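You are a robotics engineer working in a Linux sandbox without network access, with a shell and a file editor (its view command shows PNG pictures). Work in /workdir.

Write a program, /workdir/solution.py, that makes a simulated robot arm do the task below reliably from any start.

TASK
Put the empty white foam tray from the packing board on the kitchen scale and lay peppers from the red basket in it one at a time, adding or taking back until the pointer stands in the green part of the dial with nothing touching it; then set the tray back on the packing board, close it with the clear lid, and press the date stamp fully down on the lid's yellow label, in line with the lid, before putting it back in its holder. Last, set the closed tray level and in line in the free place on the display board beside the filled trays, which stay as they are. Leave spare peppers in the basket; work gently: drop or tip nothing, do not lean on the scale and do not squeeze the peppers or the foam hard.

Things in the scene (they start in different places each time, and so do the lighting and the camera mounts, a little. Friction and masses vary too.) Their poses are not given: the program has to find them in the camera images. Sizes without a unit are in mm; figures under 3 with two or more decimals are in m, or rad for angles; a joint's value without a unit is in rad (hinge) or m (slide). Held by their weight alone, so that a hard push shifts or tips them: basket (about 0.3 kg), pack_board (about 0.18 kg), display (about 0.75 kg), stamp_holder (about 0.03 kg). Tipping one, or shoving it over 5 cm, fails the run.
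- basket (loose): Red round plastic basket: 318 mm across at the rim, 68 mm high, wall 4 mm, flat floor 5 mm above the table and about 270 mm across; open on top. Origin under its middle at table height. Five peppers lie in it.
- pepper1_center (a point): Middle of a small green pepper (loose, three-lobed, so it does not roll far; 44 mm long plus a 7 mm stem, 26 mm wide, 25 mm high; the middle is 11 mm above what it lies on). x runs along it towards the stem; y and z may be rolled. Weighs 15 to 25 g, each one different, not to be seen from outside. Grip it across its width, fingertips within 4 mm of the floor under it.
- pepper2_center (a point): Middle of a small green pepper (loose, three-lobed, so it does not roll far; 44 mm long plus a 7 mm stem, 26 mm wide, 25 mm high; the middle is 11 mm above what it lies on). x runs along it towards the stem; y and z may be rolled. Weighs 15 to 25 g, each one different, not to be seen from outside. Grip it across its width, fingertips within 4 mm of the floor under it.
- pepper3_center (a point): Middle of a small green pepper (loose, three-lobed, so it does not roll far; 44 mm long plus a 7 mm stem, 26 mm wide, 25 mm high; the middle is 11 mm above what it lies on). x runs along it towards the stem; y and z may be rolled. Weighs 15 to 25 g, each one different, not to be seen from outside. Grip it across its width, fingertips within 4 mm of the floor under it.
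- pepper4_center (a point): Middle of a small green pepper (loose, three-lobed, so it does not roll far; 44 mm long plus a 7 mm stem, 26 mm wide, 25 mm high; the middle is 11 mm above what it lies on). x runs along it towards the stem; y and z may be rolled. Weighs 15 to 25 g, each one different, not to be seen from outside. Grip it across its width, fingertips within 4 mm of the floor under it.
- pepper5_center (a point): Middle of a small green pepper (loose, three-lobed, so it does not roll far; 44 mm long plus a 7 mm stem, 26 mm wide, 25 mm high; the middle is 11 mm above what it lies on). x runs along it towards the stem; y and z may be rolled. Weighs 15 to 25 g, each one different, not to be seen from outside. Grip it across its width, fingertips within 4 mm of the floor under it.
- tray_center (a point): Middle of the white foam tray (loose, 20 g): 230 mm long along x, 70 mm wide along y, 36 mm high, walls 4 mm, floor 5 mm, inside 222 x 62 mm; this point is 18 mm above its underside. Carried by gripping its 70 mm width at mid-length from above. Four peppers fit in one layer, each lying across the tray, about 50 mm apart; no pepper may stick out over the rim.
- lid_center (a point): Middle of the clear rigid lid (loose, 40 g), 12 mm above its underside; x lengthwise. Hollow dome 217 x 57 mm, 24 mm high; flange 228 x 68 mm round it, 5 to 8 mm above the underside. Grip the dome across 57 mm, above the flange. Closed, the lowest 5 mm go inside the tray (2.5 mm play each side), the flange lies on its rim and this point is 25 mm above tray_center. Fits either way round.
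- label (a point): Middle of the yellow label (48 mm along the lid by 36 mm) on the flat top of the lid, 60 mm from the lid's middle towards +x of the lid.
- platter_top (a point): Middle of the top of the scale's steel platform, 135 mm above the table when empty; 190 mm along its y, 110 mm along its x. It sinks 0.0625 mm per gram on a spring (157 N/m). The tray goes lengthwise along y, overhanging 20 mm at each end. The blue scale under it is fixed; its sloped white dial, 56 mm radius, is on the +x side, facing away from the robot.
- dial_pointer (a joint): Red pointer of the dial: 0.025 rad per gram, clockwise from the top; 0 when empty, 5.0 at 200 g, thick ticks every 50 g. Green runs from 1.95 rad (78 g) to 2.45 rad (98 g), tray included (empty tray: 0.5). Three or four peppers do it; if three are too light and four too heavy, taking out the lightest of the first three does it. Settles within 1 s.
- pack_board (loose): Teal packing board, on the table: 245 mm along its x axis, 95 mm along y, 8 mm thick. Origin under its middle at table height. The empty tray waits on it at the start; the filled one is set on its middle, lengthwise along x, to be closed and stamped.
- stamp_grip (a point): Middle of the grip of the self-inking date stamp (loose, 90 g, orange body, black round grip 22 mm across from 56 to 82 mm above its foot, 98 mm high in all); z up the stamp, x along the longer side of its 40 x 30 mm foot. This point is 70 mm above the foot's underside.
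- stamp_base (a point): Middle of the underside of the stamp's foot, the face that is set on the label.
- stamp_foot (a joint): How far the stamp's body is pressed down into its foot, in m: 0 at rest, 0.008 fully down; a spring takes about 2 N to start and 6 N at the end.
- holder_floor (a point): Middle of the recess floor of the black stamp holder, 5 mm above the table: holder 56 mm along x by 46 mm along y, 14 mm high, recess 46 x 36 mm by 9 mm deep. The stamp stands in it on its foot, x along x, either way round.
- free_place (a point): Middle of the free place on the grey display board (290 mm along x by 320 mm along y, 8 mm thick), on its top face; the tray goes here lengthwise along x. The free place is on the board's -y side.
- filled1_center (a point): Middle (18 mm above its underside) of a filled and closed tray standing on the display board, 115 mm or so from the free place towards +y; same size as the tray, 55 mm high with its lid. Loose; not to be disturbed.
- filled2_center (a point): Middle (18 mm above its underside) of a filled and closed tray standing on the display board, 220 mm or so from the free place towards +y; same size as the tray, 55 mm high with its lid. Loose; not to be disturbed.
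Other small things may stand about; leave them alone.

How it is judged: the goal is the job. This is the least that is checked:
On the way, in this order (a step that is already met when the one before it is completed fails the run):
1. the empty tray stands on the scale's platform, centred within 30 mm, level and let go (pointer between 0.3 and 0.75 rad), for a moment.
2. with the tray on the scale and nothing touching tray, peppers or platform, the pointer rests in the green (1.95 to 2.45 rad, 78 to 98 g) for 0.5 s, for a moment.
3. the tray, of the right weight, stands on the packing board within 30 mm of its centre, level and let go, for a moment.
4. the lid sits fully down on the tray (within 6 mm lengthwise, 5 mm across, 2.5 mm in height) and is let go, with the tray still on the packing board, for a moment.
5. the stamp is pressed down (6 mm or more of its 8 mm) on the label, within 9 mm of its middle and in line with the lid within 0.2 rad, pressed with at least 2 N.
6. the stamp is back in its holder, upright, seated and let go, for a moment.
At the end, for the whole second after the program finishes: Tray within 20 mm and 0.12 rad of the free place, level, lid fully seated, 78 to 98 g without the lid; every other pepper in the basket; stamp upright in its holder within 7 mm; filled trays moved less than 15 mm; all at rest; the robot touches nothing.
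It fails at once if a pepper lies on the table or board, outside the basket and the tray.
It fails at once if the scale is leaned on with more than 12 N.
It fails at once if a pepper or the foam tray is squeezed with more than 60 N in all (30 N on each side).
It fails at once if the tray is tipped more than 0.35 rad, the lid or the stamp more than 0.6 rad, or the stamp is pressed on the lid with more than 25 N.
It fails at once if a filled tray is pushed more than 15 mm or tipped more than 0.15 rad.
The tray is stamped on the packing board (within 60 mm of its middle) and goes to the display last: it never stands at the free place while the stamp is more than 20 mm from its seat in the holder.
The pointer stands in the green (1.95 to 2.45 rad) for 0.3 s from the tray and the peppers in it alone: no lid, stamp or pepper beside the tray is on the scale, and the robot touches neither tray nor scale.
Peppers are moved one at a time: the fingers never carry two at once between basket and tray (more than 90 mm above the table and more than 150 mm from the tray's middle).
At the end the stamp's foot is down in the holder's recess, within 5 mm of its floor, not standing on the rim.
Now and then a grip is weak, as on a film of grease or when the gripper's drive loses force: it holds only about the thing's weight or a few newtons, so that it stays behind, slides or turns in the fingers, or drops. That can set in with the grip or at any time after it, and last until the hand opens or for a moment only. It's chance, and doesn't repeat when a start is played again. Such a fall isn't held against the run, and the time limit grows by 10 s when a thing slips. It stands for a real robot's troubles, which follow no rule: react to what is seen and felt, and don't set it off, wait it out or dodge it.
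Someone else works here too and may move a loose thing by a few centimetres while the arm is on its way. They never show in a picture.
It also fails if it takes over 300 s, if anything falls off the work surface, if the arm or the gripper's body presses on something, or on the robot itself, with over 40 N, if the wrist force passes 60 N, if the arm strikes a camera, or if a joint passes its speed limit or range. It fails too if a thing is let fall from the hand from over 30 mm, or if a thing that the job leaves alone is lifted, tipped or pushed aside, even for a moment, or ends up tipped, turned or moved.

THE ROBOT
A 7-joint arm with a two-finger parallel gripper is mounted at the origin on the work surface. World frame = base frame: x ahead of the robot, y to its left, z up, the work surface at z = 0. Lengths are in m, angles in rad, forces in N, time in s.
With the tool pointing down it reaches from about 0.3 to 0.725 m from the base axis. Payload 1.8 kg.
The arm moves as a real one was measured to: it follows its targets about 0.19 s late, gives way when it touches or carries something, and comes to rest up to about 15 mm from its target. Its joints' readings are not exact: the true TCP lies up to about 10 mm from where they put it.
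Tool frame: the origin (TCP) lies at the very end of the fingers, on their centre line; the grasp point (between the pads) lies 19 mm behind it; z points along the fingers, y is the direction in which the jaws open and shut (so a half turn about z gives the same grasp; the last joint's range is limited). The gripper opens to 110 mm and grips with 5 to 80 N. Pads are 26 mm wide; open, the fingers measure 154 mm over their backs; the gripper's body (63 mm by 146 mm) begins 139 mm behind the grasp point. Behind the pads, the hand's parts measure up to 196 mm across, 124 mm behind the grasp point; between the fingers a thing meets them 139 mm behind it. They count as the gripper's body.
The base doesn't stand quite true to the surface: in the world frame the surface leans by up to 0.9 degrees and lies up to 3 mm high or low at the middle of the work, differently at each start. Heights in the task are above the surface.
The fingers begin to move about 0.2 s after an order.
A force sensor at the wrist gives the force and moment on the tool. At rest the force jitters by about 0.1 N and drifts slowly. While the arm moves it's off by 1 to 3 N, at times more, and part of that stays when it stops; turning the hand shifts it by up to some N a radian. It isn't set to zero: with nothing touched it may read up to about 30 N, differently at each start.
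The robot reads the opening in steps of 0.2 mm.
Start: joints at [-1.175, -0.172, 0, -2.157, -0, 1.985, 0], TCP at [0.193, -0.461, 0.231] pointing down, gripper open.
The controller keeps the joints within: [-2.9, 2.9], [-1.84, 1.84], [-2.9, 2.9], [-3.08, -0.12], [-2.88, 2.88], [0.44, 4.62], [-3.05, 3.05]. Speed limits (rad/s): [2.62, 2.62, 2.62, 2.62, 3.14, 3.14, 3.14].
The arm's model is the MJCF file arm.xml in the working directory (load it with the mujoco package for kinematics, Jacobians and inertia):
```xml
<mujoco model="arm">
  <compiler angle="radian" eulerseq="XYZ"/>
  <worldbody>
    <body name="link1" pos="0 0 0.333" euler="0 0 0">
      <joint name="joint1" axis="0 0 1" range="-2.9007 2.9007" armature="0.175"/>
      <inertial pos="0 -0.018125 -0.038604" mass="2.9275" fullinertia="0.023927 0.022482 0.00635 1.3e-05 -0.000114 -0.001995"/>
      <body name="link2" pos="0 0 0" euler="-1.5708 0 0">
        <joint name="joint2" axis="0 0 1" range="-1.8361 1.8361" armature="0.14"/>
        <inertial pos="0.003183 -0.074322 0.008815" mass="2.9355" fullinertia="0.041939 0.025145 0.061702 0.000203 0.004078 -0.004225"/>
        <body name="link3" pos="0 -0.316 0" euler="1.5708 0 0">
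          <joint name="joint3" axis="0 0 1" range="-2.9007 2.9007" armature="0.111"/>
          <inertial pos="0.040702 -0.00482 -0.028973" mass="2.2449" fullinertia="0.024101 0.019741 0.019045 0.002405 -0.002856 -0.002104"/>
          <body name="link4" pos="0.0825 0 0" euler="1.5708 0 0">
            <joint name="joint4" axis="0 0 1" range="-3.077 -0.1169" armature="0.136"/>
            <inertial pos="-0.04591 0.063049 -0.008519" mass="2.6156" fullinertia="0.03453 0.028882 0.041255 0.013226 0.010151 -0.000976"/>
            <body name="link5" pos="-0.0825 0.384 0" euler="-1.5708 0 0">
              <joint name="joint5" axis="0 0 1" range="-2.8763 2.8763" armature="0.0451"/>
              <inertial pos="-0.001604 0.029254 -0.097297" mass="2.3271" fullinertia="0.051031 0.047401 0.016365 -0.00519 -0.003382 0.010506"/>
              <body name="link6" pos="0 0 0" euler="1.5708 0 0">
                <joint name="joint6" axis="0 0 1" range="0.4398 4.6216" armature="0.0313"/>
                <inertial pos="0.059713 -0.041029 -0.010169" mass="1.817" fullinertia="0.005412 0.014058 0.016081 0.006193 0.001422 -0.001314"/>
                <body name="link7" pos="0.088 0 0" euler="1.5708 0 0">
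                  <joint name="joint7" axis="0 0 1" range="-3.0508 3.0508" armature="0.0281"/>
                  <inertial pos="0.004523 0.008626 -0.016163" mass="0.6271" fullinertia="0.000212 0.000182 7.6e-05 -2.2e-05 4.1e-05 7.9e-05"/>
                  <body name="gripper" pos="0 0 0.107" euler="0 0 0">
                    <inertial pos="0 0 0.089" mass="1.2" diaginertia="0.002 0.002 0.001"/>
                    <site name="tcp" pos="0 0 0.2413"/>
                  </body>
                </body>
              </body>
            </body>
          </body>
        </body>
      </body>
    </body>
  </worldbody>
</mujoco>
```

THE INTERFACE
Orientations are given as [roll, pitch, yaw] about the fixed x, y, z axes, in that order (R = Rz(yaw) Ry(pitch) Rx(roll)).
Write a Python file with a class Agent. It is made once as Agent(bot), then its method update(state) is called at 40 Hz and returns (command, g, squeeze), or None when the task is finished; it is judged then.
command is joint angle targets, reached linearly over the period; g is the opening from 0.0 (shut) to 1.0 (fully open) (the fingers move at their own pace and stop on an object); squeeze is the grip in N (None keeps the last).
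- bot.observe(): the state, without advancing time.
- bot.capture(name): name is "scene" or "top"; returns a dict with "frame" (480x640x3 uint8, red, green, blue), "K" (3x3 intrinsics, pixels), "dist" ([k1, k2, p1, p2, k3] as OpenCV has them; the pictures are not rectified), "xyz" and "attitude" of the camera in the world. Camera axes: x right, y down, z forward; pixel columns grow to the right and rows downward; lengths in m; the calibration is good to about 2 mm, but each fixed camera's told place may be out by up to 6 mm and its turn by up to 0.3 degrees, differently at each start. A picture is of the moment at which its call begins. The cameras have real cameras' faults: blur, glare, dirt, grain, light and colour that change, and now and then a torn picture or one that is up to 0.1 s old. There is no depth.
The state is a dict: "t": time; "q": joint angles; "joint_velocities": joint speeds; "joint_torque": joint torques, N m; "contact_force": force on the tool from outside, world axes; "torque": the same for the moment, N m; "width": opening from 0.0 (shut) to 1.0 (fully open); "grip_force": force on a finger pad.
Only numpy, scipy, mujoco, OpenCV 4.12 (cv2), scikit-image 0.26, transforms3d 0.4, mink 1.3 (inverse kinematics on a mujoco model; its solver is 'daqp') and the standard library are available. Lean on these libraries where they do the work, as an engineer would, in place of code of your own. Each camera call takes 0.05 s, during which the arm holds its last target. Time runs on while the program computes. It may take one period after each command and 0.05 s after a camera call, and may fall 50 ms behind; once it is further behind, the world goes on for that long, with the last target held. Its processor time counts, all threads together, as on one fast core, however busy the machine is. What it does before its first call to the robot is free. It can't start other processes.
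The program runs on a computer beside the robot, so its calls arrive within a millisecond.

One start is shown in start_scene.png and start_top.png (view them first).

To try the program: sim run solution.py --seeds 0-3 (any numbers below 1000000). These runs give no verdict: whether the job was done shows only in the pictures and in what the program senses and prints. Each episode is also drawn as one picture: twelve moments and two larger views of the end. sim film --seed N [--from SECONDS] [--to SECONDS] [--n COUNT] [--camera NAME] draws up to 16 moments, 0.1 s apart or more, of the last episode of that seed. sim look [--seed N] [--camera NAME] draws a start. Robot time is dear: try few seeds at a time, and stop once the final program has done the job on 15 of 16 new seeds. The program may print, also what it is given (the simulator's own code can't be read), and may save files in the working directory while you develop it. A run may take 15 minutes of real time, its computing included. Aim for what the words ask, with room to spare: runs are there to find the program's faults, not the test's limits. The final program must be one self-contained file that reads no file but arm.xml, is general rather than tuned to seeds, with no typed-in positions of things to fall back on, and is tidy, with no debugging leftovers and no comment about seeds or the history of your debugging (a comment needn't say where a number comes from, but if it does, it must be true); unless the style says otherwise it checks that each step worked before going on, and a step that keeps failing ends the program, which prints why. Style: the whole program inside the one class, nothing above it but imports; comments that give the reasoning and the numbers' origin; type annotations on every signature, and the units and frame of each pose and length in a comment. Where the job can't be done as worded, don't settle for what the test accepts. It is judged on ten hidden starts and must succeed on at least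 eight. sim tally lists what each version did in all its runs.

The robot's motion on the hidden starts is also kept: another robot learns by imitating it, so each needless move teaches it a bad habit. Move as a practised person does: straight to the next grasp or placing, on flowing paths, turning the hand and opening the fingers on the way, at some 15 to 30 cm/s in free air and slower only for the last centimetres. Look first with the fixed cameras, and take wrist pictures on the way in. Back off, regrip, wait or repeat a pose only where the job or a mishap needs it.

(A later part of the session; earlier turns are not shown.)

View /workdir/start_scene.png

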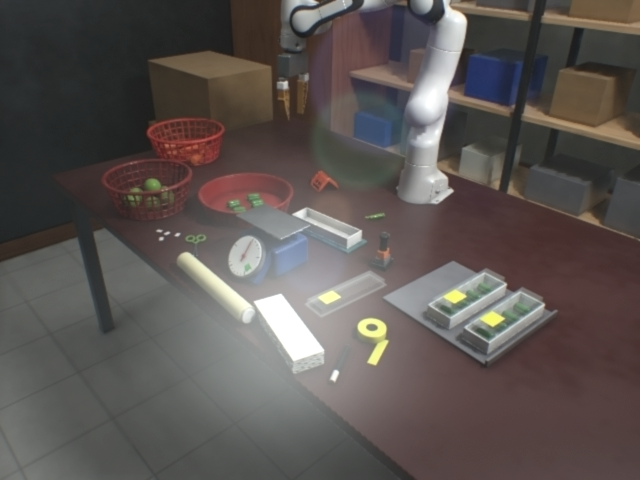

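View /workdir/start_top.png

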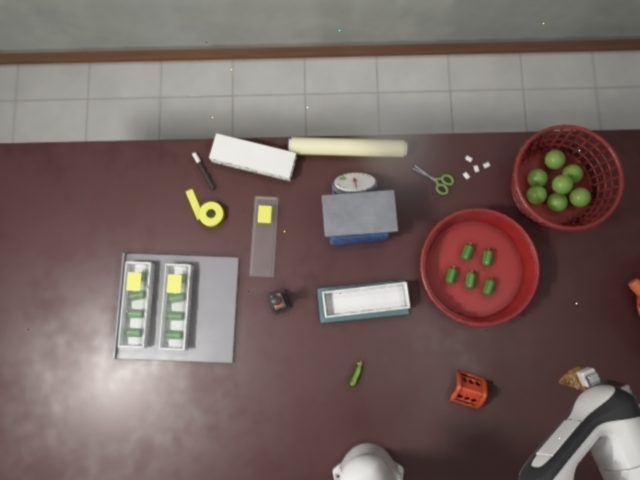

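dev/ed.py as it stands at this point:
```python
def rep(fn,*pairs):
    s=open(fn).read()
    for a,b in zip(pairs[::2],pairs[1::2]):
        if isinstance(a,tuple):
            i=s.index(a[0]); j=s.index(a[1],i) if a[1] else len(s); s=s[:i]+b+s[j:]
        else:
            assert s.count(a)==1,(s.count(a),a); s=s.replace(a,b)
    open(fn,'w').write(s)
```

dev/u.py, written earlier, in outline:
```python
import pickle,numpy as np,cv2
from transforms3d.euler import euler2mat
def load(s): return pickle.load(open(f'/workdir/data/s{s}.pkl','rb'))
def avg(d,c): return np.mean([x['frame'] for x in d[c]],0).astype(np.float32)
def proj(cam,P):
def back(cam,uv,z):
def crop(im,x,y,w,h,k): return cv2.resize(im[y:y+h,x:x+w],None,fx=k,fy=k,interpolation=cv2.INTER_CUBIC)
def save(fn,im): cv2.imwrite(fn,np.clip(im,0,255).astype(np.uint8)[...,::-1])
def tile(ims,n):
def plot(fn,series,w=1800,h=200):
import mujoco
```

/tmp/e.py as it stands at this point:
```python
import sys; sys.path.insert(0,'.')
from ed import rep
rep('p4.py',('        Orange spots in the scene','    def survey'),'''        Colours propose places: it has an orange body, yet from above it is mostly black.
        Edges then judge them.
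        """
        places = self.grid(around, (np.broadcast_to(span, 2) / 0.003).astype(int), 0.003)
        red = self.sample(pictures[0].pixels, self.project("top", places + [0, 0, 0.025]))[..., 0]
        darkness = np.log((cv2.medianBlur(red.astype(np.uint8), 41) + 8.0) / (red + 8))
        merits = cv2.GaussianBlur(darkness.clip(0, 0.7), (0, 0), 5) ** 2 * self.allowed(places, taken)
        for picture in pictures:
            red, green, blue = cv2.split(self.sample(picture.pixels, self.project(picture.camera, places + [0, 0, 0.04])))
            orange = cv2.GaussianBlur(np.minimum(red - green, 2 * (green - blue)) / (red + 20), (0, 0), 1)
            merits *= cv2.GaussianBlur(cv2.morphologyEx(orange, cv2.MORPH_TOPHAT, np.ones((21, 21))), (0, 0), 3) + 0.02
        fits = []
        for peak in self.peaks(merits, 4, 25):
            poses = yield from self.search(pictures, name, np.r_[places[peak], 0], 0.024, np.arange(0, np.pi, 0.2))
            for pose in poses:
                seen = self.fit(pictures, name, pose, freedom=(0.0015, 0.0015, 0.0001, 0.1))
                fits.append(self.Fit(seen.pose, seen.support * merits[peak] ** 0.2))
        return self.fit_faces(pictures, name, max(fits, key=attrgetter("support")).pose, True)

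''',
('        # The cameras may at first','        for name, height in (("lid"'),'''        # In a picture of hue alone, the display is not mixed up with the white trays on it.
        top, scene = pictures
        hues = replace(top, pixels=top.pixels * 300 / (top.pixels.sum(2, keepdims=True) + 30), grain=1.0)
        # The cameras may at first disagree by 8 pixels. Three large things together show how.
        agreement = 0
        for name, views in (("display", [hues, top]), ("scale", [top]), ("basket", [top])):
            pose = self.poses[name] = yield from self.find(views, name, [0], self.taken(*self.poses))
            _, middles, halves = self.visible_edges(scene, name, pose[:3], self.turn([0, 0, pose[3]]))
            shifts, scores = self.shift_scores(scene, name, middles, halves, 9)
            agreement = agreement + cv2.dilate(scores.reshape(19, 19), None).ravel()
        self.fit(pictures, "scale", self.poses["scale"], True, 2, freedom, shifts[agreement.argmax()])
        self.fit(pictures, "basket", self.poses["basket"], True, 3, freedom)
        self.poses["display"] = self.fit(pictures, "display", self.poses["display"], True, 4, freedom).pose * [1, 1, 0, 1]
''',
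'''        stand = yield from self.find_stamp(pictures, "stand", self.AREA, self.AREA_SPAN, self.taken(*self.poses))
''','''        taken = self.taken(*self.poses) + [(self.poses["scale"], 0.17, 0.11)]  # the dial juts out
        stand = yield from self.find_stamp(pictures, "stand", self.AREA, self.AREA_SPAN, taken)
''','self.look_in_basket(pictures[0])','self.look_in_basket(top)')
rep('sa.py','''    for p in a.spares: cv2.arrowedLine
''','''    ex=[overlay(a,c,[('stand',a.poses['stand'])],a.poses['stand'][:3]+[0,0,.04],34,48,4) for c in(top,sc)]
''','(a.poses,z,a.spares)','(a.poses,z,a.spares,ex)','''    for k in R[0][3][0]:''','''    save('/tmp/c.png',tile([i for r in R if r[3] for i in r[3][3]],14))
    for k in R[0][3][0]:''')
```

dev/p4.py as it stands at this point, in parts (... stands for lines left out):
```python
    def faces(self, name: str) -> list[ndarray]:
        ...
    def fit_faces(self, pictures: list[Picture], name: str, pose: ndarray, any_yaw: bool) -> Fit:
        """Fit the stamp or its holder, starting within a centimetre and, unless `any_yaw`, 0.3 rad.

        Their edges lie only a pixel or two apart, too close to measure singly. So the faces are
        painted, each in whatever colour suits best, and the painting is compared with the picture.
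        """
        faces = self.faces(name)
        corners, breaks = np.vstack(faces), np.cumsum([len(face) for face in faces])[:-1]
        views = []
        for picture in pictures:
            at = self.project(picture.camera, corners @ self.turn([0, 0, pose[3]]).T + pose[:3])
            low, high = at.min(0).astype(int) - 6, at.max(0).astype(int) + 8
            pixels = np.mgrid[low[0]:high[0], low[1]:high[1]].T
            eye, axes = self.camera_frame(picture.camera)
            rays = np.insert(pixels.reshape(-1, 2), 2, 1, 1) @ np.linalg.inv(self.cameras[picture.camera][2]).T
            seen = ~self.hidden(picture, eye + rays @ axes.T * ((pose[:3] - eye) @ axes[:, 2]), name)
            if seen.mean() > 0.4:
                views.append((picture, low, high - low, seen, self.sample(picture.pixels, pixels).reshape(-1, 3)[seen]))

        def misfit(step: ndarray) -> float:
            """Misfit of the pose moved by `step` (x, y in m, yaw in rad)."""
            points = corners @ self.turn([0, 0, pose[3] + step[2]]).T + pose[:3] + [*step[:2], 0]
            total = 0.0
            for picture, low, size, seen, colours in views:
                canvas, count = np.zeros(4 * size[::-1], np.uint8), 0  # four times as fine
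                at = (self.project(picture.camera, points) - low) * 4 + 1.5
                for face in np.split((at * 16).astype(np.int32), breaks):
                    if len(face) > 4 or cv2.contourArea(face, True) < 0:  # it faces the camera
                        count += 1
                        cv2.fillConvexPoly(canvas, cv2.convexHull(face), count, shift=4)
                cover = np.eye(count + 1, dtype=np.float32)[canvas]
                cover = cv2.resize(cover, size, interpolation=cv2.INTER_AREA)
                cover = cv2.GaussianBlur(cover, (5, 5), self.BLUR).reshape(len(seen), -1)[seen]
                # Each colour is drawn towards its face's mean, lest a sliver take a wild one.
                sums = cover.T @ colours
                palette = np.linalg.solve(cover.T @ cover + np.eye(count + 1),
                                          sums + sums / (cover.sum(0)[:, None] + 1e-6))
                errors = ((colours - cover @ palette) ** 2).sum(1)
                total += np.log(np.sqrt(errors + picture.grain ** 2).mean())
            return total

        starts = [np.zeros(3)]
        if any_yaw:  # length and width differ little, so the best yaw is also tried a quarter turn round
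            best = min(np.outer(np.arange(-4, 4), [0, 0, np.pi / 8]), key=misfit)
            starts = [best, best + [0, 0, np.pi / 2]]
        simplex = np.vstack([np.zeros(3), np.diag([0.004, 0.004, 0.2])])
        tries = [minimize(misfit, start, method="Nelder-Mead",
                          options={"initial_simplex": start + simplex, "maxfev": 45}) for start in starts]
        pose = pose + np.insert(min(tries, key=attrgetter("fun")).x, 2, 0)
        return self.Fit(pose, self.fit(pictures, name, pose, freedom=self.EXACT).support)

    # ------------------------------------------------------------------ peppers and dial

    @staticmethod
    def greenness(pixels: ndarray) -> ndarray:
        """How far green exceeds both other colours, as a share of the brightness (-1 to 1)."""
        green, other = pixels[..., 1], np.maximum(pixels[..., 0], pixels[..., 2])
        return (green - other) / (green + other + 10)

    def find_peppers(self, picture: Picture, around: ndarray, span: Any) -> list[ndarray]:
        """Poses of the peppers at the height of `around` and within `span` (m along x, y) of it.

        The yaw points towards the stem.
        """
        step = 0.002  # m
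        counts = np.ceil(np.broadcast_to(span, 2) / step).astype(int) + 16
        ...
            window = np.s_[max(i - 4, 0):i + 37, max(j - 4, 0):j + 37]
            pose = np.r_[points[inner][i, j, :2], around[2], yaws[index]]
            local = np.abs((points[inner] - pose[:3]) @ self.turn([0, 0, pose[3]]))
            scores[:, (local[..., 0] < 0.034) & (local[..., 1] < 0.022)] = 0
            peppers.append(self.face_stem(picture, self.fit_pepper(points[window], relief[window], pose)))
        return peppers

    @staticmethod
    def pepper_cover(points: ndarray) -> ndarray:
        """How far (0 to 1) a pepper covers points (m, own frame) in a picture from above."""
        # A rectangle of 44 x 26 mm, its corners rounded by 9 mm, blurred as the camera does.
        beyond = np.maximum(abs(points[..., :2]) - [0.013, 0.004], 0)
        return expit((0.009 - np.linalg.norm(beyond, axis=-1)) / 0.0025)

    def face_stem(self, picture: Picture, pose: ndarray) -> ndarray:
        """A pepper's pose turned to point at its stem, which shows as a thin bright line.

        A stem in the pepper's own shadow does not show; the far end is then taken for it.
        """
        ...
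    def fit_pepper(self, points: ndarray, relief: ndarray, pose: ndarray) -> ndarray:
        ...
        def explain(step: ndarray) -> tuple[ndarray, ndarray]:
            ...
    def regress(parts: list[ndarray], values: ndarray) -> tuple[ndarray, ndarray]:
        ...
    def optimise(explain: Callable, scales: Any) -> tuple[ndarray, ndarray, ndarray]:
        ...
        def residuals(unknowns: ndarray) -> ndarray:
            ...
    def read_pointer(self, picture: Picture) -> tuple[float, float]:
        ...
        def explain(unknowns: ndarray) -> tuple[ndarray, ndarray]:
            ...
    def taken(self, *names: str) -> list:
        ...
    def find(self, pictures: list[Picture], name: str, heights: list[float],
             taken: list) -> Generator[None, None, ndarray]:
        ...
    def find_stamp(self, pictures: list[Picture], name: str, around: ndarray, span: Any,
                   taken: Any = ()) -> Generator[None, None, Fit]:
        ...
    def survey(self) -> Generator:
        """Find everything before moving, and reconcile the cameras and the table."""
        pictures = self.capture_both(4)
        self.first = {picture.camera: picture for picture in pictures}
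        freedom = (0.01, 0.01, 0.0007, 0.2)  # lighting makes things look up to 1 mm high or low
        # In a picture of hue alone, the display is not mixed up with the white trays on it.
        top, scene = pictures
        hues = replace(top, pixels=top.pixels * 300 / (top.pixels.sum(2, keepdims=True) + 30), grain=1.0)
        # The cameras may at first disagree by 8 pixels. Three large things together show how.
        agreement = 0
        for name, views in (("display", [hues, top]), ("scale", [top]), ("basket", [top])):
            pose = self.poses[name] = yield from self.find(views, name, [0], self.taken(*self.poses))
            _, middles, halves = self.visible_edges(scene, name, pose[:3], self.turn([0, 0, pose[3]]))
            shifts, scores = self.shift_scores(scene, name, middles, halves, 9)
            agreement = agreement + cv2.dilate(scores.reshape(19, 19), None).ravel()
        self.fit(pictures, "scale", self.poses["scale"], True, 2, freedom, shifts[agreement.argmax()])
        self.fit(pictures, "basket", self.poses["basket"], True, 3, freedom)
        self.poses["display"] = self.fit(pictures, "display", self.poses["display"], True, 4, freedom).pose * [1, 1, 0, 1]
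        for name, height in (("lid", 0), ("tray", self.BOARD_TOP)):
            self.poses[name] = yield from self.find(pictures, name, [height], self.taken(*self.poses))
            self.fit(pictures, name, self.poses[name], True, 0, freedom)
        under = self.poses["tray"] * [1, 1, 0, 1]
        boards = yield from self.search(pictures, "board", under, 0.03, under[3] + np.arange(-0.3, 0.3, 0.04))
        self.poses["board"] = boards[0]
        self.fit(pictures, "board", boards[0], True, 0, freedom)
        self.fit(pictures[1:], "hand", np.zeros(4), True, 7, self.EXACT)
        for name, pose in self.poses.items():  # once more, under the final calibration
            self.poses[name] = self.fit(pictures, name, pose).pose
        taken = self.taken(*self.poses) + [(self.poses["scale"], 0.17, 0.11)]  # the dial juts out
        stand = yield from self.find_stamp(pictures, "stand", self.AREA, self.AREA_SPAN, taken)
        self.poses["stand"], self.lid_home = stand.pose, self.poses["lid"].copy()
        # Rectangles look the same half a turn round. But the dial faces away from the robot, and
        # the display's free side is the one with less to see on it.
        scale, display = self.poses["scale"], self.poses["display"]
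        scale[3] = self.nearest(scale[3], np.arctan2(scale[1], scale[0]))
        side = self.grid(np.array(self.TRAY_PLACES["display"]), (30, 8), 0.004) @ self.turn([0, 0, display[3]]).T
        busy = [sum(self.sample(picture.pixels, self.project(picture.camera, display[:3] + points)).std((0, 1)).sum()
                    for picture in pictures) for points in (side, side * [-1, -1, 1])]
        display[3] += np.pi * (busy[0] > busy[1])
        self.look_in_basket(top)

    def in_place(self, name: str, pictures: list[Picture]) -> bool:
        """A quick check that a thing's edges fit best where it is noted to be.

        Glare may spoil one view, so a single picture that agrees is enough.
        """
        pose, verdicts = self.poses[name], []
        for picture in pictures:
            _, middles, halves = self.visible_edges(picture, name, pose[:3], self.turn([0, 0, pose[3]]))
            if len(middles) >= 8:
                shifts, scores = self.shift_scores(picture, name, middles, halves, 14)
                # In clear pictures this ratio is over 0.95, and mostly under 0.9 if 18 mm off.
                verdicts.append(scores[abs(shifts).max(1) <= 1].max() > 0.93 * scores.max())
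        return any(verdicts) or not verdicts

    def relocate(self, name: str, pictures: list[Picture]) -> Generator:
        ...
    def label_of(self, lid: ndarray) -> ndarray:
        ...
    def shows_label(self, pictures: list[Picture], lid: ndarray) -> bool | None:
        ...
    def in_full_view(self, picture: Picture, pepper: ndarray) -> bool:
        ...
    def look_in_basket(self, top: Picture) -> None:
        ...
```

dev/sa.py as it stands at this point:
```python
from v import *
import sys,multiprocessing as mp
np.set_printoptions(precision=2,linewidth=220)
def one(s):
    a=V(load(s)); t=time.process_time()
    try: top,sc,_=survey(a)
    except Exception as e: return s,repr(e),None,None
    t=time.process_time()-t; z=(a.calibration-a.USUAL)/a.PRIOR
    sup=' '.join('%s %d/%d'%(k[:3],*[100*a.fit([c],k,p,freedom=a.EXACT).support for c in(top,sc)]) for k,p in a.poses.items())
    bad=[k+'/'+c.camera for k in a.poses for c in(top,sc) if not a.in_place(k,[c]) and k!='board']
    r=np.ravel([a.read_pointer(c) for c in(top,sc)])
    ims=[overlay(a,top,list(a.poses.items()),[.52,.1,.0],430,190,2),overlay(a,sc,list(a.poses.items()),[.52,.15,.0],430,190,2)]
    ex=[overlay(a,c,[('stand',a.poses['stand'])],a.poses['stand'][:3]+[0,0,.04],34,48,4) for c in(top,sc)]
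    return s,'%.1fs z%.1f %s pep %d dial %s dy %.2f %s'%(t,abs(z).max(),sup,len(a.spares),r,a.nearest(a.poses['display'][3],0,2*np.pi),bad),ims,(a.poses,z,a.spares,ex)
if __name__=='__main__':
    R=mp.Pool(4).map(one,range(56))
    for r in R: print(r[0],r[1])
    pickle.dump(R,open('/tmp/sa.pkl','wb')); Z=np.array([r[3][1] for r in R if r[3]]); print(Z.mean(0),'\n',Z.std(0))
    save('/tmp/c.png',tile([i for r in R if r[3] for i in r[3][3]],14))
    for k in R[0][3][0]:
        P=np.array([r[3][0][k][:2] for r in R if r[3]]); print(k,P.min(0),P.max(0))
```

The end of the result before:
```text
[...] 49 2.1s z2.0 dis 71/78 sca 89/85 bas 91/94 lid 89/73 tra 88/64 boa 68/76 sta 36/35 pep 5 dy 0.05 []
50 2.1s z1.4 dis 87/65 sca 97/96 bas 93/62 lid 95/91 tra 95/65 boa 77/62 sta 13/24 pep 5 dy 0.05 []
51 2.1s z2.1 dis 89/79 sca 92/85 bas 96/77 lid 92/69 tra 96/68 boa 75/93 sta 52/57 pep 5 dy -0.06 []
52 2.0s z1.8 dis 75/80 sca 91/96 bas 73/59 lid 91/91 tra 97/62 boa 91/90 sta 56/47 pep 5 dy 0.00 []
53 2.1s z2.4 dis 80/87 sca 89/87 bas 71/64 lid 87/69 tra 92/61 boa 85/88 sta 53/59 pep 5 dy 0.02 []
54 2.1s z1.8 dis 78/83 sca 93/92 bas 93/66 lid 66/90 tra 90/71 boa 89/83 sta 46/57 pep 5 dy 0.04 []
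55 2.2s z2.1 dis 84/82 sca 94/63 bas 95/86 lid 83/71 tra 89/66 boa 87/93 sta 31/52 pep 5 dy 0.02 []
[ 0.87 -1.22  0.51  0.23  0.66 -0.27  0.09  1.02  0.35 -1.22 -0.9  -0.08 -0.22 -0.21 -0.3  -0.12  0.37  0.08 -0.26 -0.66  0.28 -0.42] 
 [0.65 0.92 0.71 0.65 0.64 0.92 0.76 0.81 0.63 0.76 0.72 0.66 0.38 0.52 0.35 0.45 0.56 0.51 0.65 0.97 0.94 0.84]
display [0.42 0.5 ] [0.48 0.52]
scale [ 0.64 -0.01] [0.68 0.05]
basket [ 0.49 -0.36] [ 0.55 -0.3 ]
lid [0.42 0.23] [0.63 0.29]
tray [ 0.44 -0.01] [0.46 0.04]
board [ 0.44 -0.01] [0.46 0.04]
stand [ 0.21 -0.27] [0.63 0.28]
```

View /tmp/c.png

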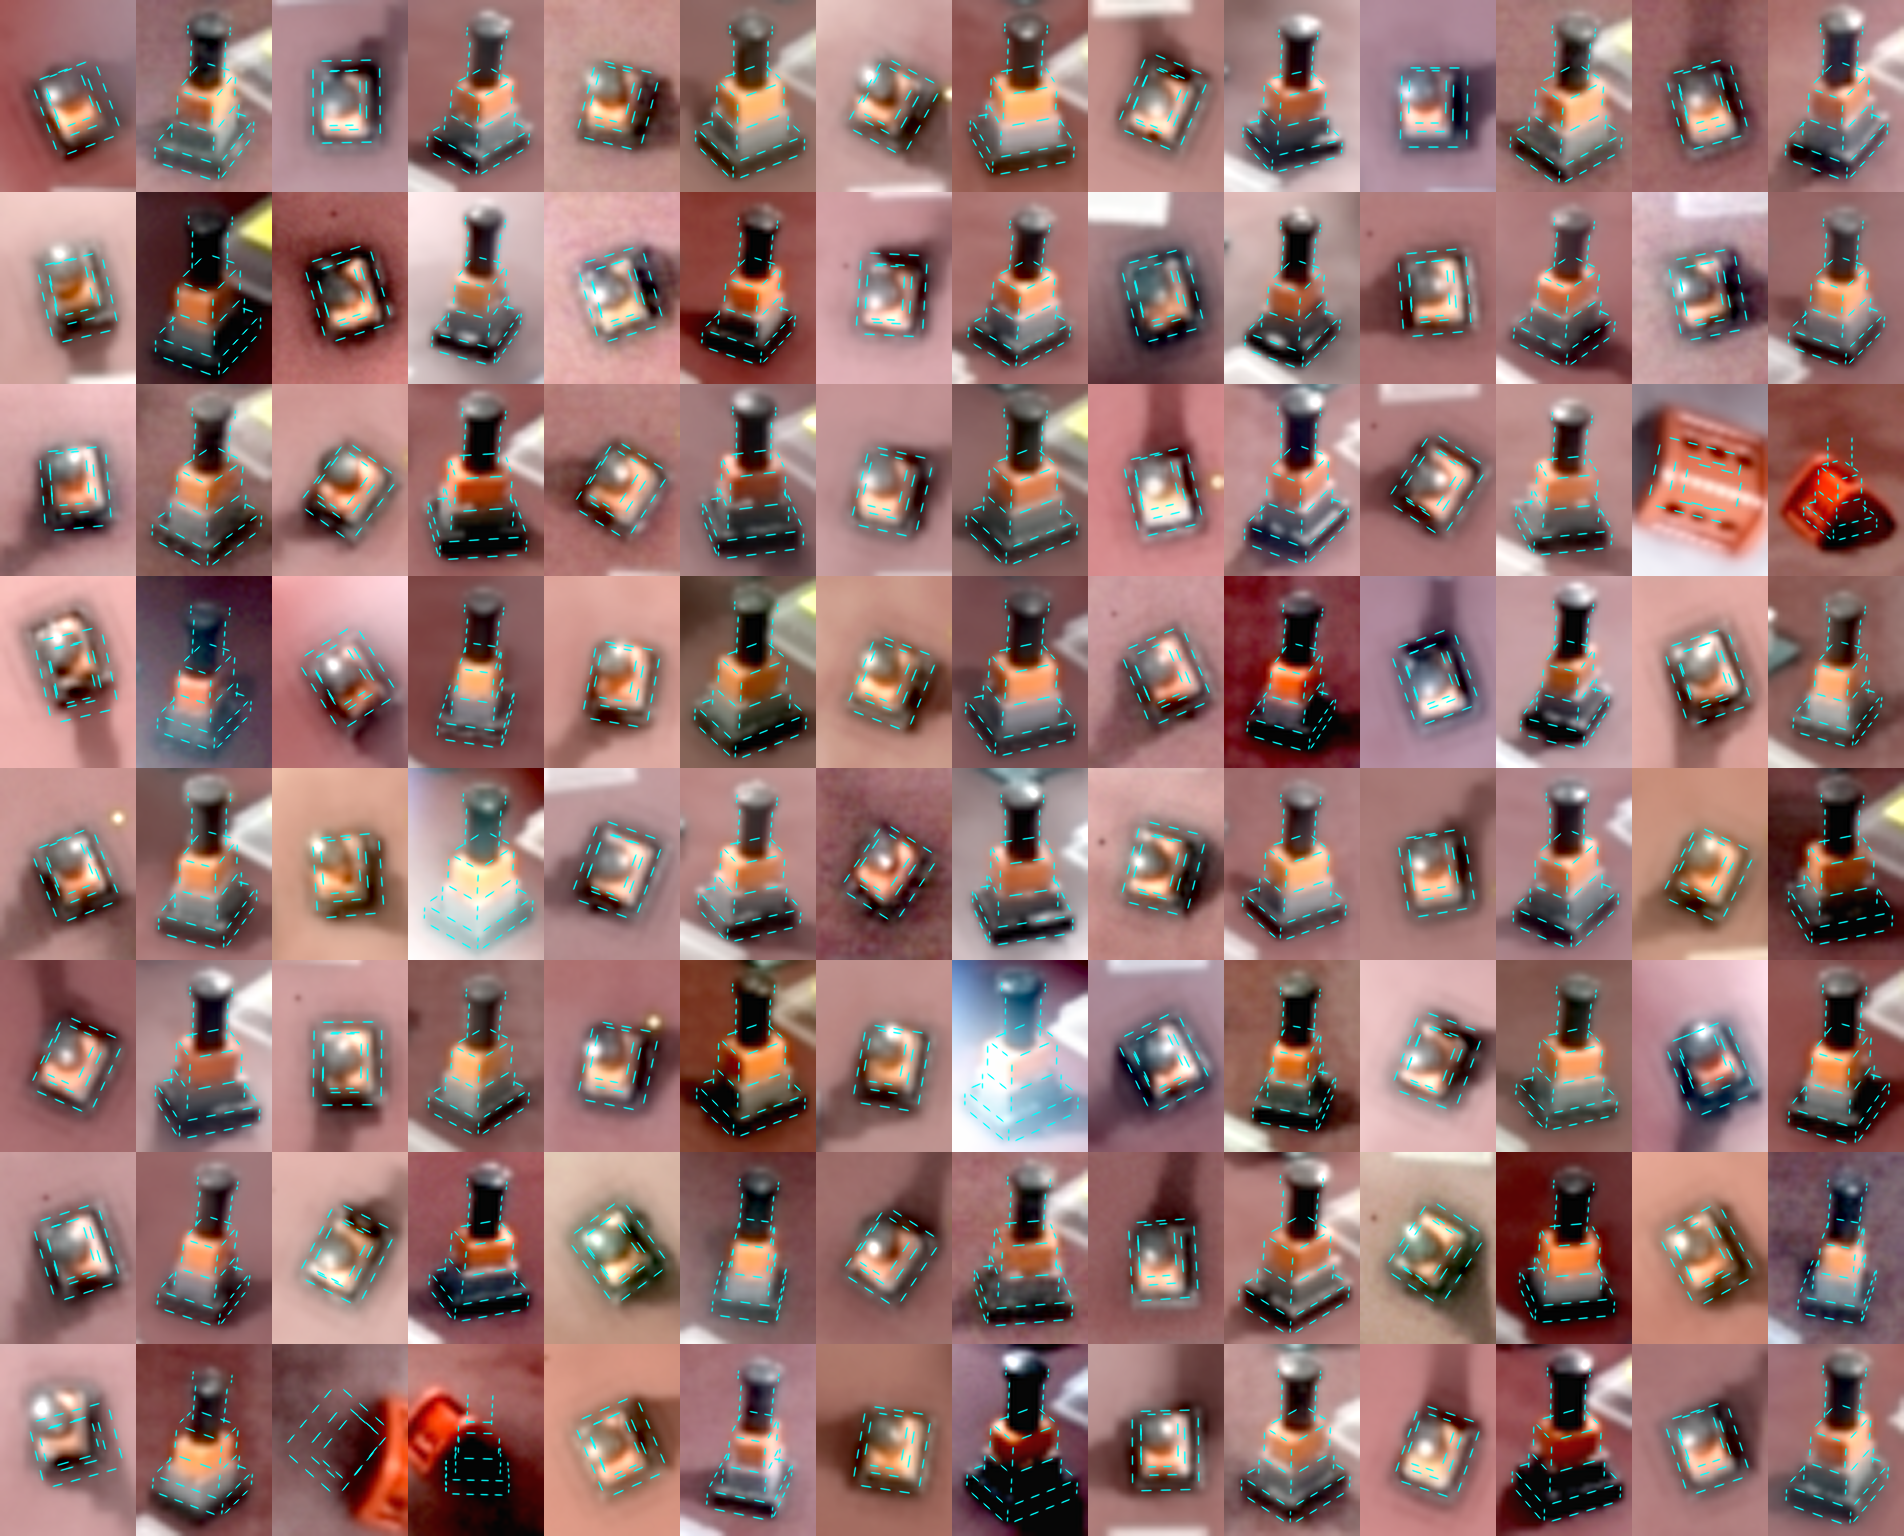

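```bash
cd /workdir/dev && export OMP_NUM_THREADS=1 && cp /tmp/sa.pkl /tmp/sa0.pkl; cat > /tmp/e.py <<'E'
import sys; sys.path.insert(0,'.')
from ed import rep
rep('p4.py',('        red = self.sample(pictures[0].pixels','        for picture in pictures:\n            red, green'),'''        above = self.sample(pictures[0].pixels, self.project("top", places + [0, 0, 0.025]))
        merits = self.allowed(places, taken).astype(np.float32)
        for red in (above[..., 0], self.hues(above)[..., 0]):  # darker than its ground, and greyer
            lack = np.log((cv2.medianBlur(red.clip(0, 255).astype(np.uint8), 41) + 8.0) / (red + 8))
            merits *= cv2.GaussianBlur(lack.clip(0, 0.7), (0, 0), 5)
''',
'top.pixels * 300 / (top.pixels.sum(2, keepdims=True) + 30)','self.hues(top.pixels)',
'''                views.append((picture, low, high - low, seen, self.sample(picture.pixels, pixels).reshape(-1, 3)[seen]))
''','''                colours = self.sample(picture.pixels, pixels).reshape(-1, 3)[seen]
                colours = self.hues(colours) + 0.1 * colours  # mostly hue, or a shadow would pass for a face
                views.append((picture, low, high - low, seen, colours))
''','picture.grain ** 2).mean())','2).mean())',
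('        # Rectangles look the same','        self.look_in_basket(top)'),'',
'''        self.poses["display"] = self.fit(pictures, "display", self.poses["display"], True, 4, freedom).pose * [1, 1, 0, 1]
''','''        self.orient(pictures)
        self.poses["display"] = self.fit(pictures, "display", self.poses["display"], True, 4, freedom).pose
        self.poses["display"][2] = 0
''',
'''    def in_place(''','''    def orient(self, pictures: list[Picture]) -> None:
        """Settle which way round the scale and the display stand; their outlines do not tell.

        The dial faces away from the robot, and the display's free side has less to see on it.
        """
        scale, display = self.poses["scale"], self.poses["display"]
        scale[3] = self.nearest(scale[3], np.arctan2(scale[1], scale[0]))
        side = self.grid(np.array(self.TRAY_PLACES["display"]), (30, 8), 0.004) @ self.turn([0, 0, display[3]]).T
        busy = [sum(self.sample(picture.pixels, self.project(picture.camera, display[:3] + points)).std((0, 1)).sum()
                    for picture in pictures) for points in (side, side * [-1, -1, 1])]
        display[3] += np.pi * (busy[0] > busy[1])
        shape = self.shapes["display"]  # a raised lip doubles its edge on the filled side: leave that out
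        shape.edges = shape.edges[shape.edges[:, 0, 1] < 0.159]

    def in_place(''',
'''    @staticmethod
    def greenness''','''    @staticmethod
    def hues(pixels: ndarray) -> ndarray:
        """Colours brought to about the same brightness, in which shadows hardly show."""
        return pixels * 300 / (pixels.sum(-1, keepdims=True) + 30)

    @staticmethod
    def greenness''')
E
python /tmp/e.py; python sa.py | sed "s/'stand\/[a-z]*',\? \?//g" | sed 's/dial.*dy/dy/' | awk '{print $1,$3,$5,$17,$22,$23,$24}' | head -56 | paste - - - ; cat > sc.py <<'E'
from u import *
A,B=[pickle.load(open(f,'rb')) for f in('/tmp/sa0.pkl','/tmp/sa.pkl')]
D=np.array([b[3][0]['stand']-a[3][0]['stand'] for a,b in zip(A,B)]); D[:,3]=(D[:,3]+np.pi/2)%np.pi-np.pi/2
print({i:(d[[0,1,3]]*1e3).round().tolist() for i,d in enumerate(D) if np.hypot(*d[:2])>.002 or abs(d[3])>.08}, np.median(abs(D),0))
E
python sc.py
```

View /tmp/c.png

```text
0 z1.8 91/83 33/56 []  	1 z1.7 92/88 55/70 []  	2 z2.0 91/87 50/72 []  
3 z1.7 93/84 51/62 []  	4 z1.8 91/85 53/59 []  	5 z1.4 92/83 39/60 []  
6 z1.6 90/85 33/59 []  	7 z1.6 92/78 51/55 []  	8 z1.4 93/85 42/56 []  
9 z1.4 80/85 47/51 []  	10 z1.6 94/91 51/72 []  	11 z1.0 88/87 37/55 []  
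12 z1.1 88/87 52/53 []  	13 z1.2 90/87 36/58 []  	14 z1.4 92/85 48/62 []  
15 z1.4 91/87 43/57 []  	16 z1.8 93/84 47/63 []  	17 z1.4 89/87 33/66 []  
18 z1.4 95/84 37/62 []  	19 z1.5 93/87 48/62 []  	20 z1.5 90/75 46/28 []  
21 z1.8 90/85 48/55 []  	22 z1.6 89/89 41/56 []  	23 z1.2 92/86 59/58 []  
24 z1.3 94/87 42/57 []  	25 z2.2 91/84 46/43 []  	26 z1.8 97/87 42/59 []  
27 z1.6 95/84 51/52 []  	28 z1.2 91/83 50/62 []  	29 z2.2 92/83 49/44 []  
30 z2.5 93/87 55/55 []  	31 z2.6 91/85 32/58 []  	32 z1.2 92/90 45/67 []  
33 z1.6 92/86 45/60 []  	34 z1.6 91/81 43/53 []  	35 z0.8 93/80 48/59 []  
36 z1.7 91/84 50/61 []  	37 z2.6 88/84 35/60 []  	38 z1.6 94/80 51/47 []  
39 z1.0 90/86 35/49 []  	40 z2.1 91/86 50/56 []  	41 z1.8 91/87 42/57 []  
42 z1.3 94/84 59/56 []  	43 z0.6 93/88 53/53 []  	44 z1.8 92/87 39/61 []  
45 z1.6 93/85 31/52 []  	46 z2.4 93/88 42/61 []  	47 z1.2 92/90 34/52 []  
48 z1.8 91/88 45/54 []  	49 z1.7 90/83 46/50 []  	50 z1.2 94/84 40/28 []  
51 z1.4 95/85 45/55 []  	52 z2.1 91/90 55/48 []  	53 z3.0 92/88 49/60 []  
54 z1.0 93/91 37/56 []  	55 z1.7 92/84 35/52 []  	
{1: [1.0, 3.0, 26.0], 3: [1.0, 2.0, -11.0], 4: [-2.0, 2.0, -81.0], 5: [-0.0, 3.0, 15.0], 7: [7.0, 6.0, 27.0], 8: [2.0, 2.0, 24.0], 11: [0.0, 1.0, 100.0], 12: [-4.0, -4.0, -2.0], 13: [0.0, 2.0, 92.0], 20: [221.0, 528.0, -1103.0], 21: [15.0, 6.0, 166.0], 22: [-11.0, -6.0, 10.0], 25: [4.0, 4.0, -7.0], 27: [3.0, 3.0, 56.0], 29: [2.0, 3.0, -61.0], 30: [1.0, -3.0, 3.0], 31: [2.0, 3.0, -3.0], 35: [0.0, 2.0, -46.0], 37: [-0.0, 2.0, 10.0], 38: [2.0, 1.0, -13.0], 43: [0.0, 5.0, -136.0], 46: [-2.0, 1.0, -52.0], 47: [-3.0, -1.0, 11.0], 49: [7.0, 6.0, 1461.0], 50: [-17.0, -41.0, 450.0], 51: [-3.0, -2.0, -18.0], 52: [1.0, 3.0, -9.0], 53: [-3.0, -2.0, -5.0], 54: [-0.0, 3.0, -11.0]} [0.001 0.001 0.    0.02 ]
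```

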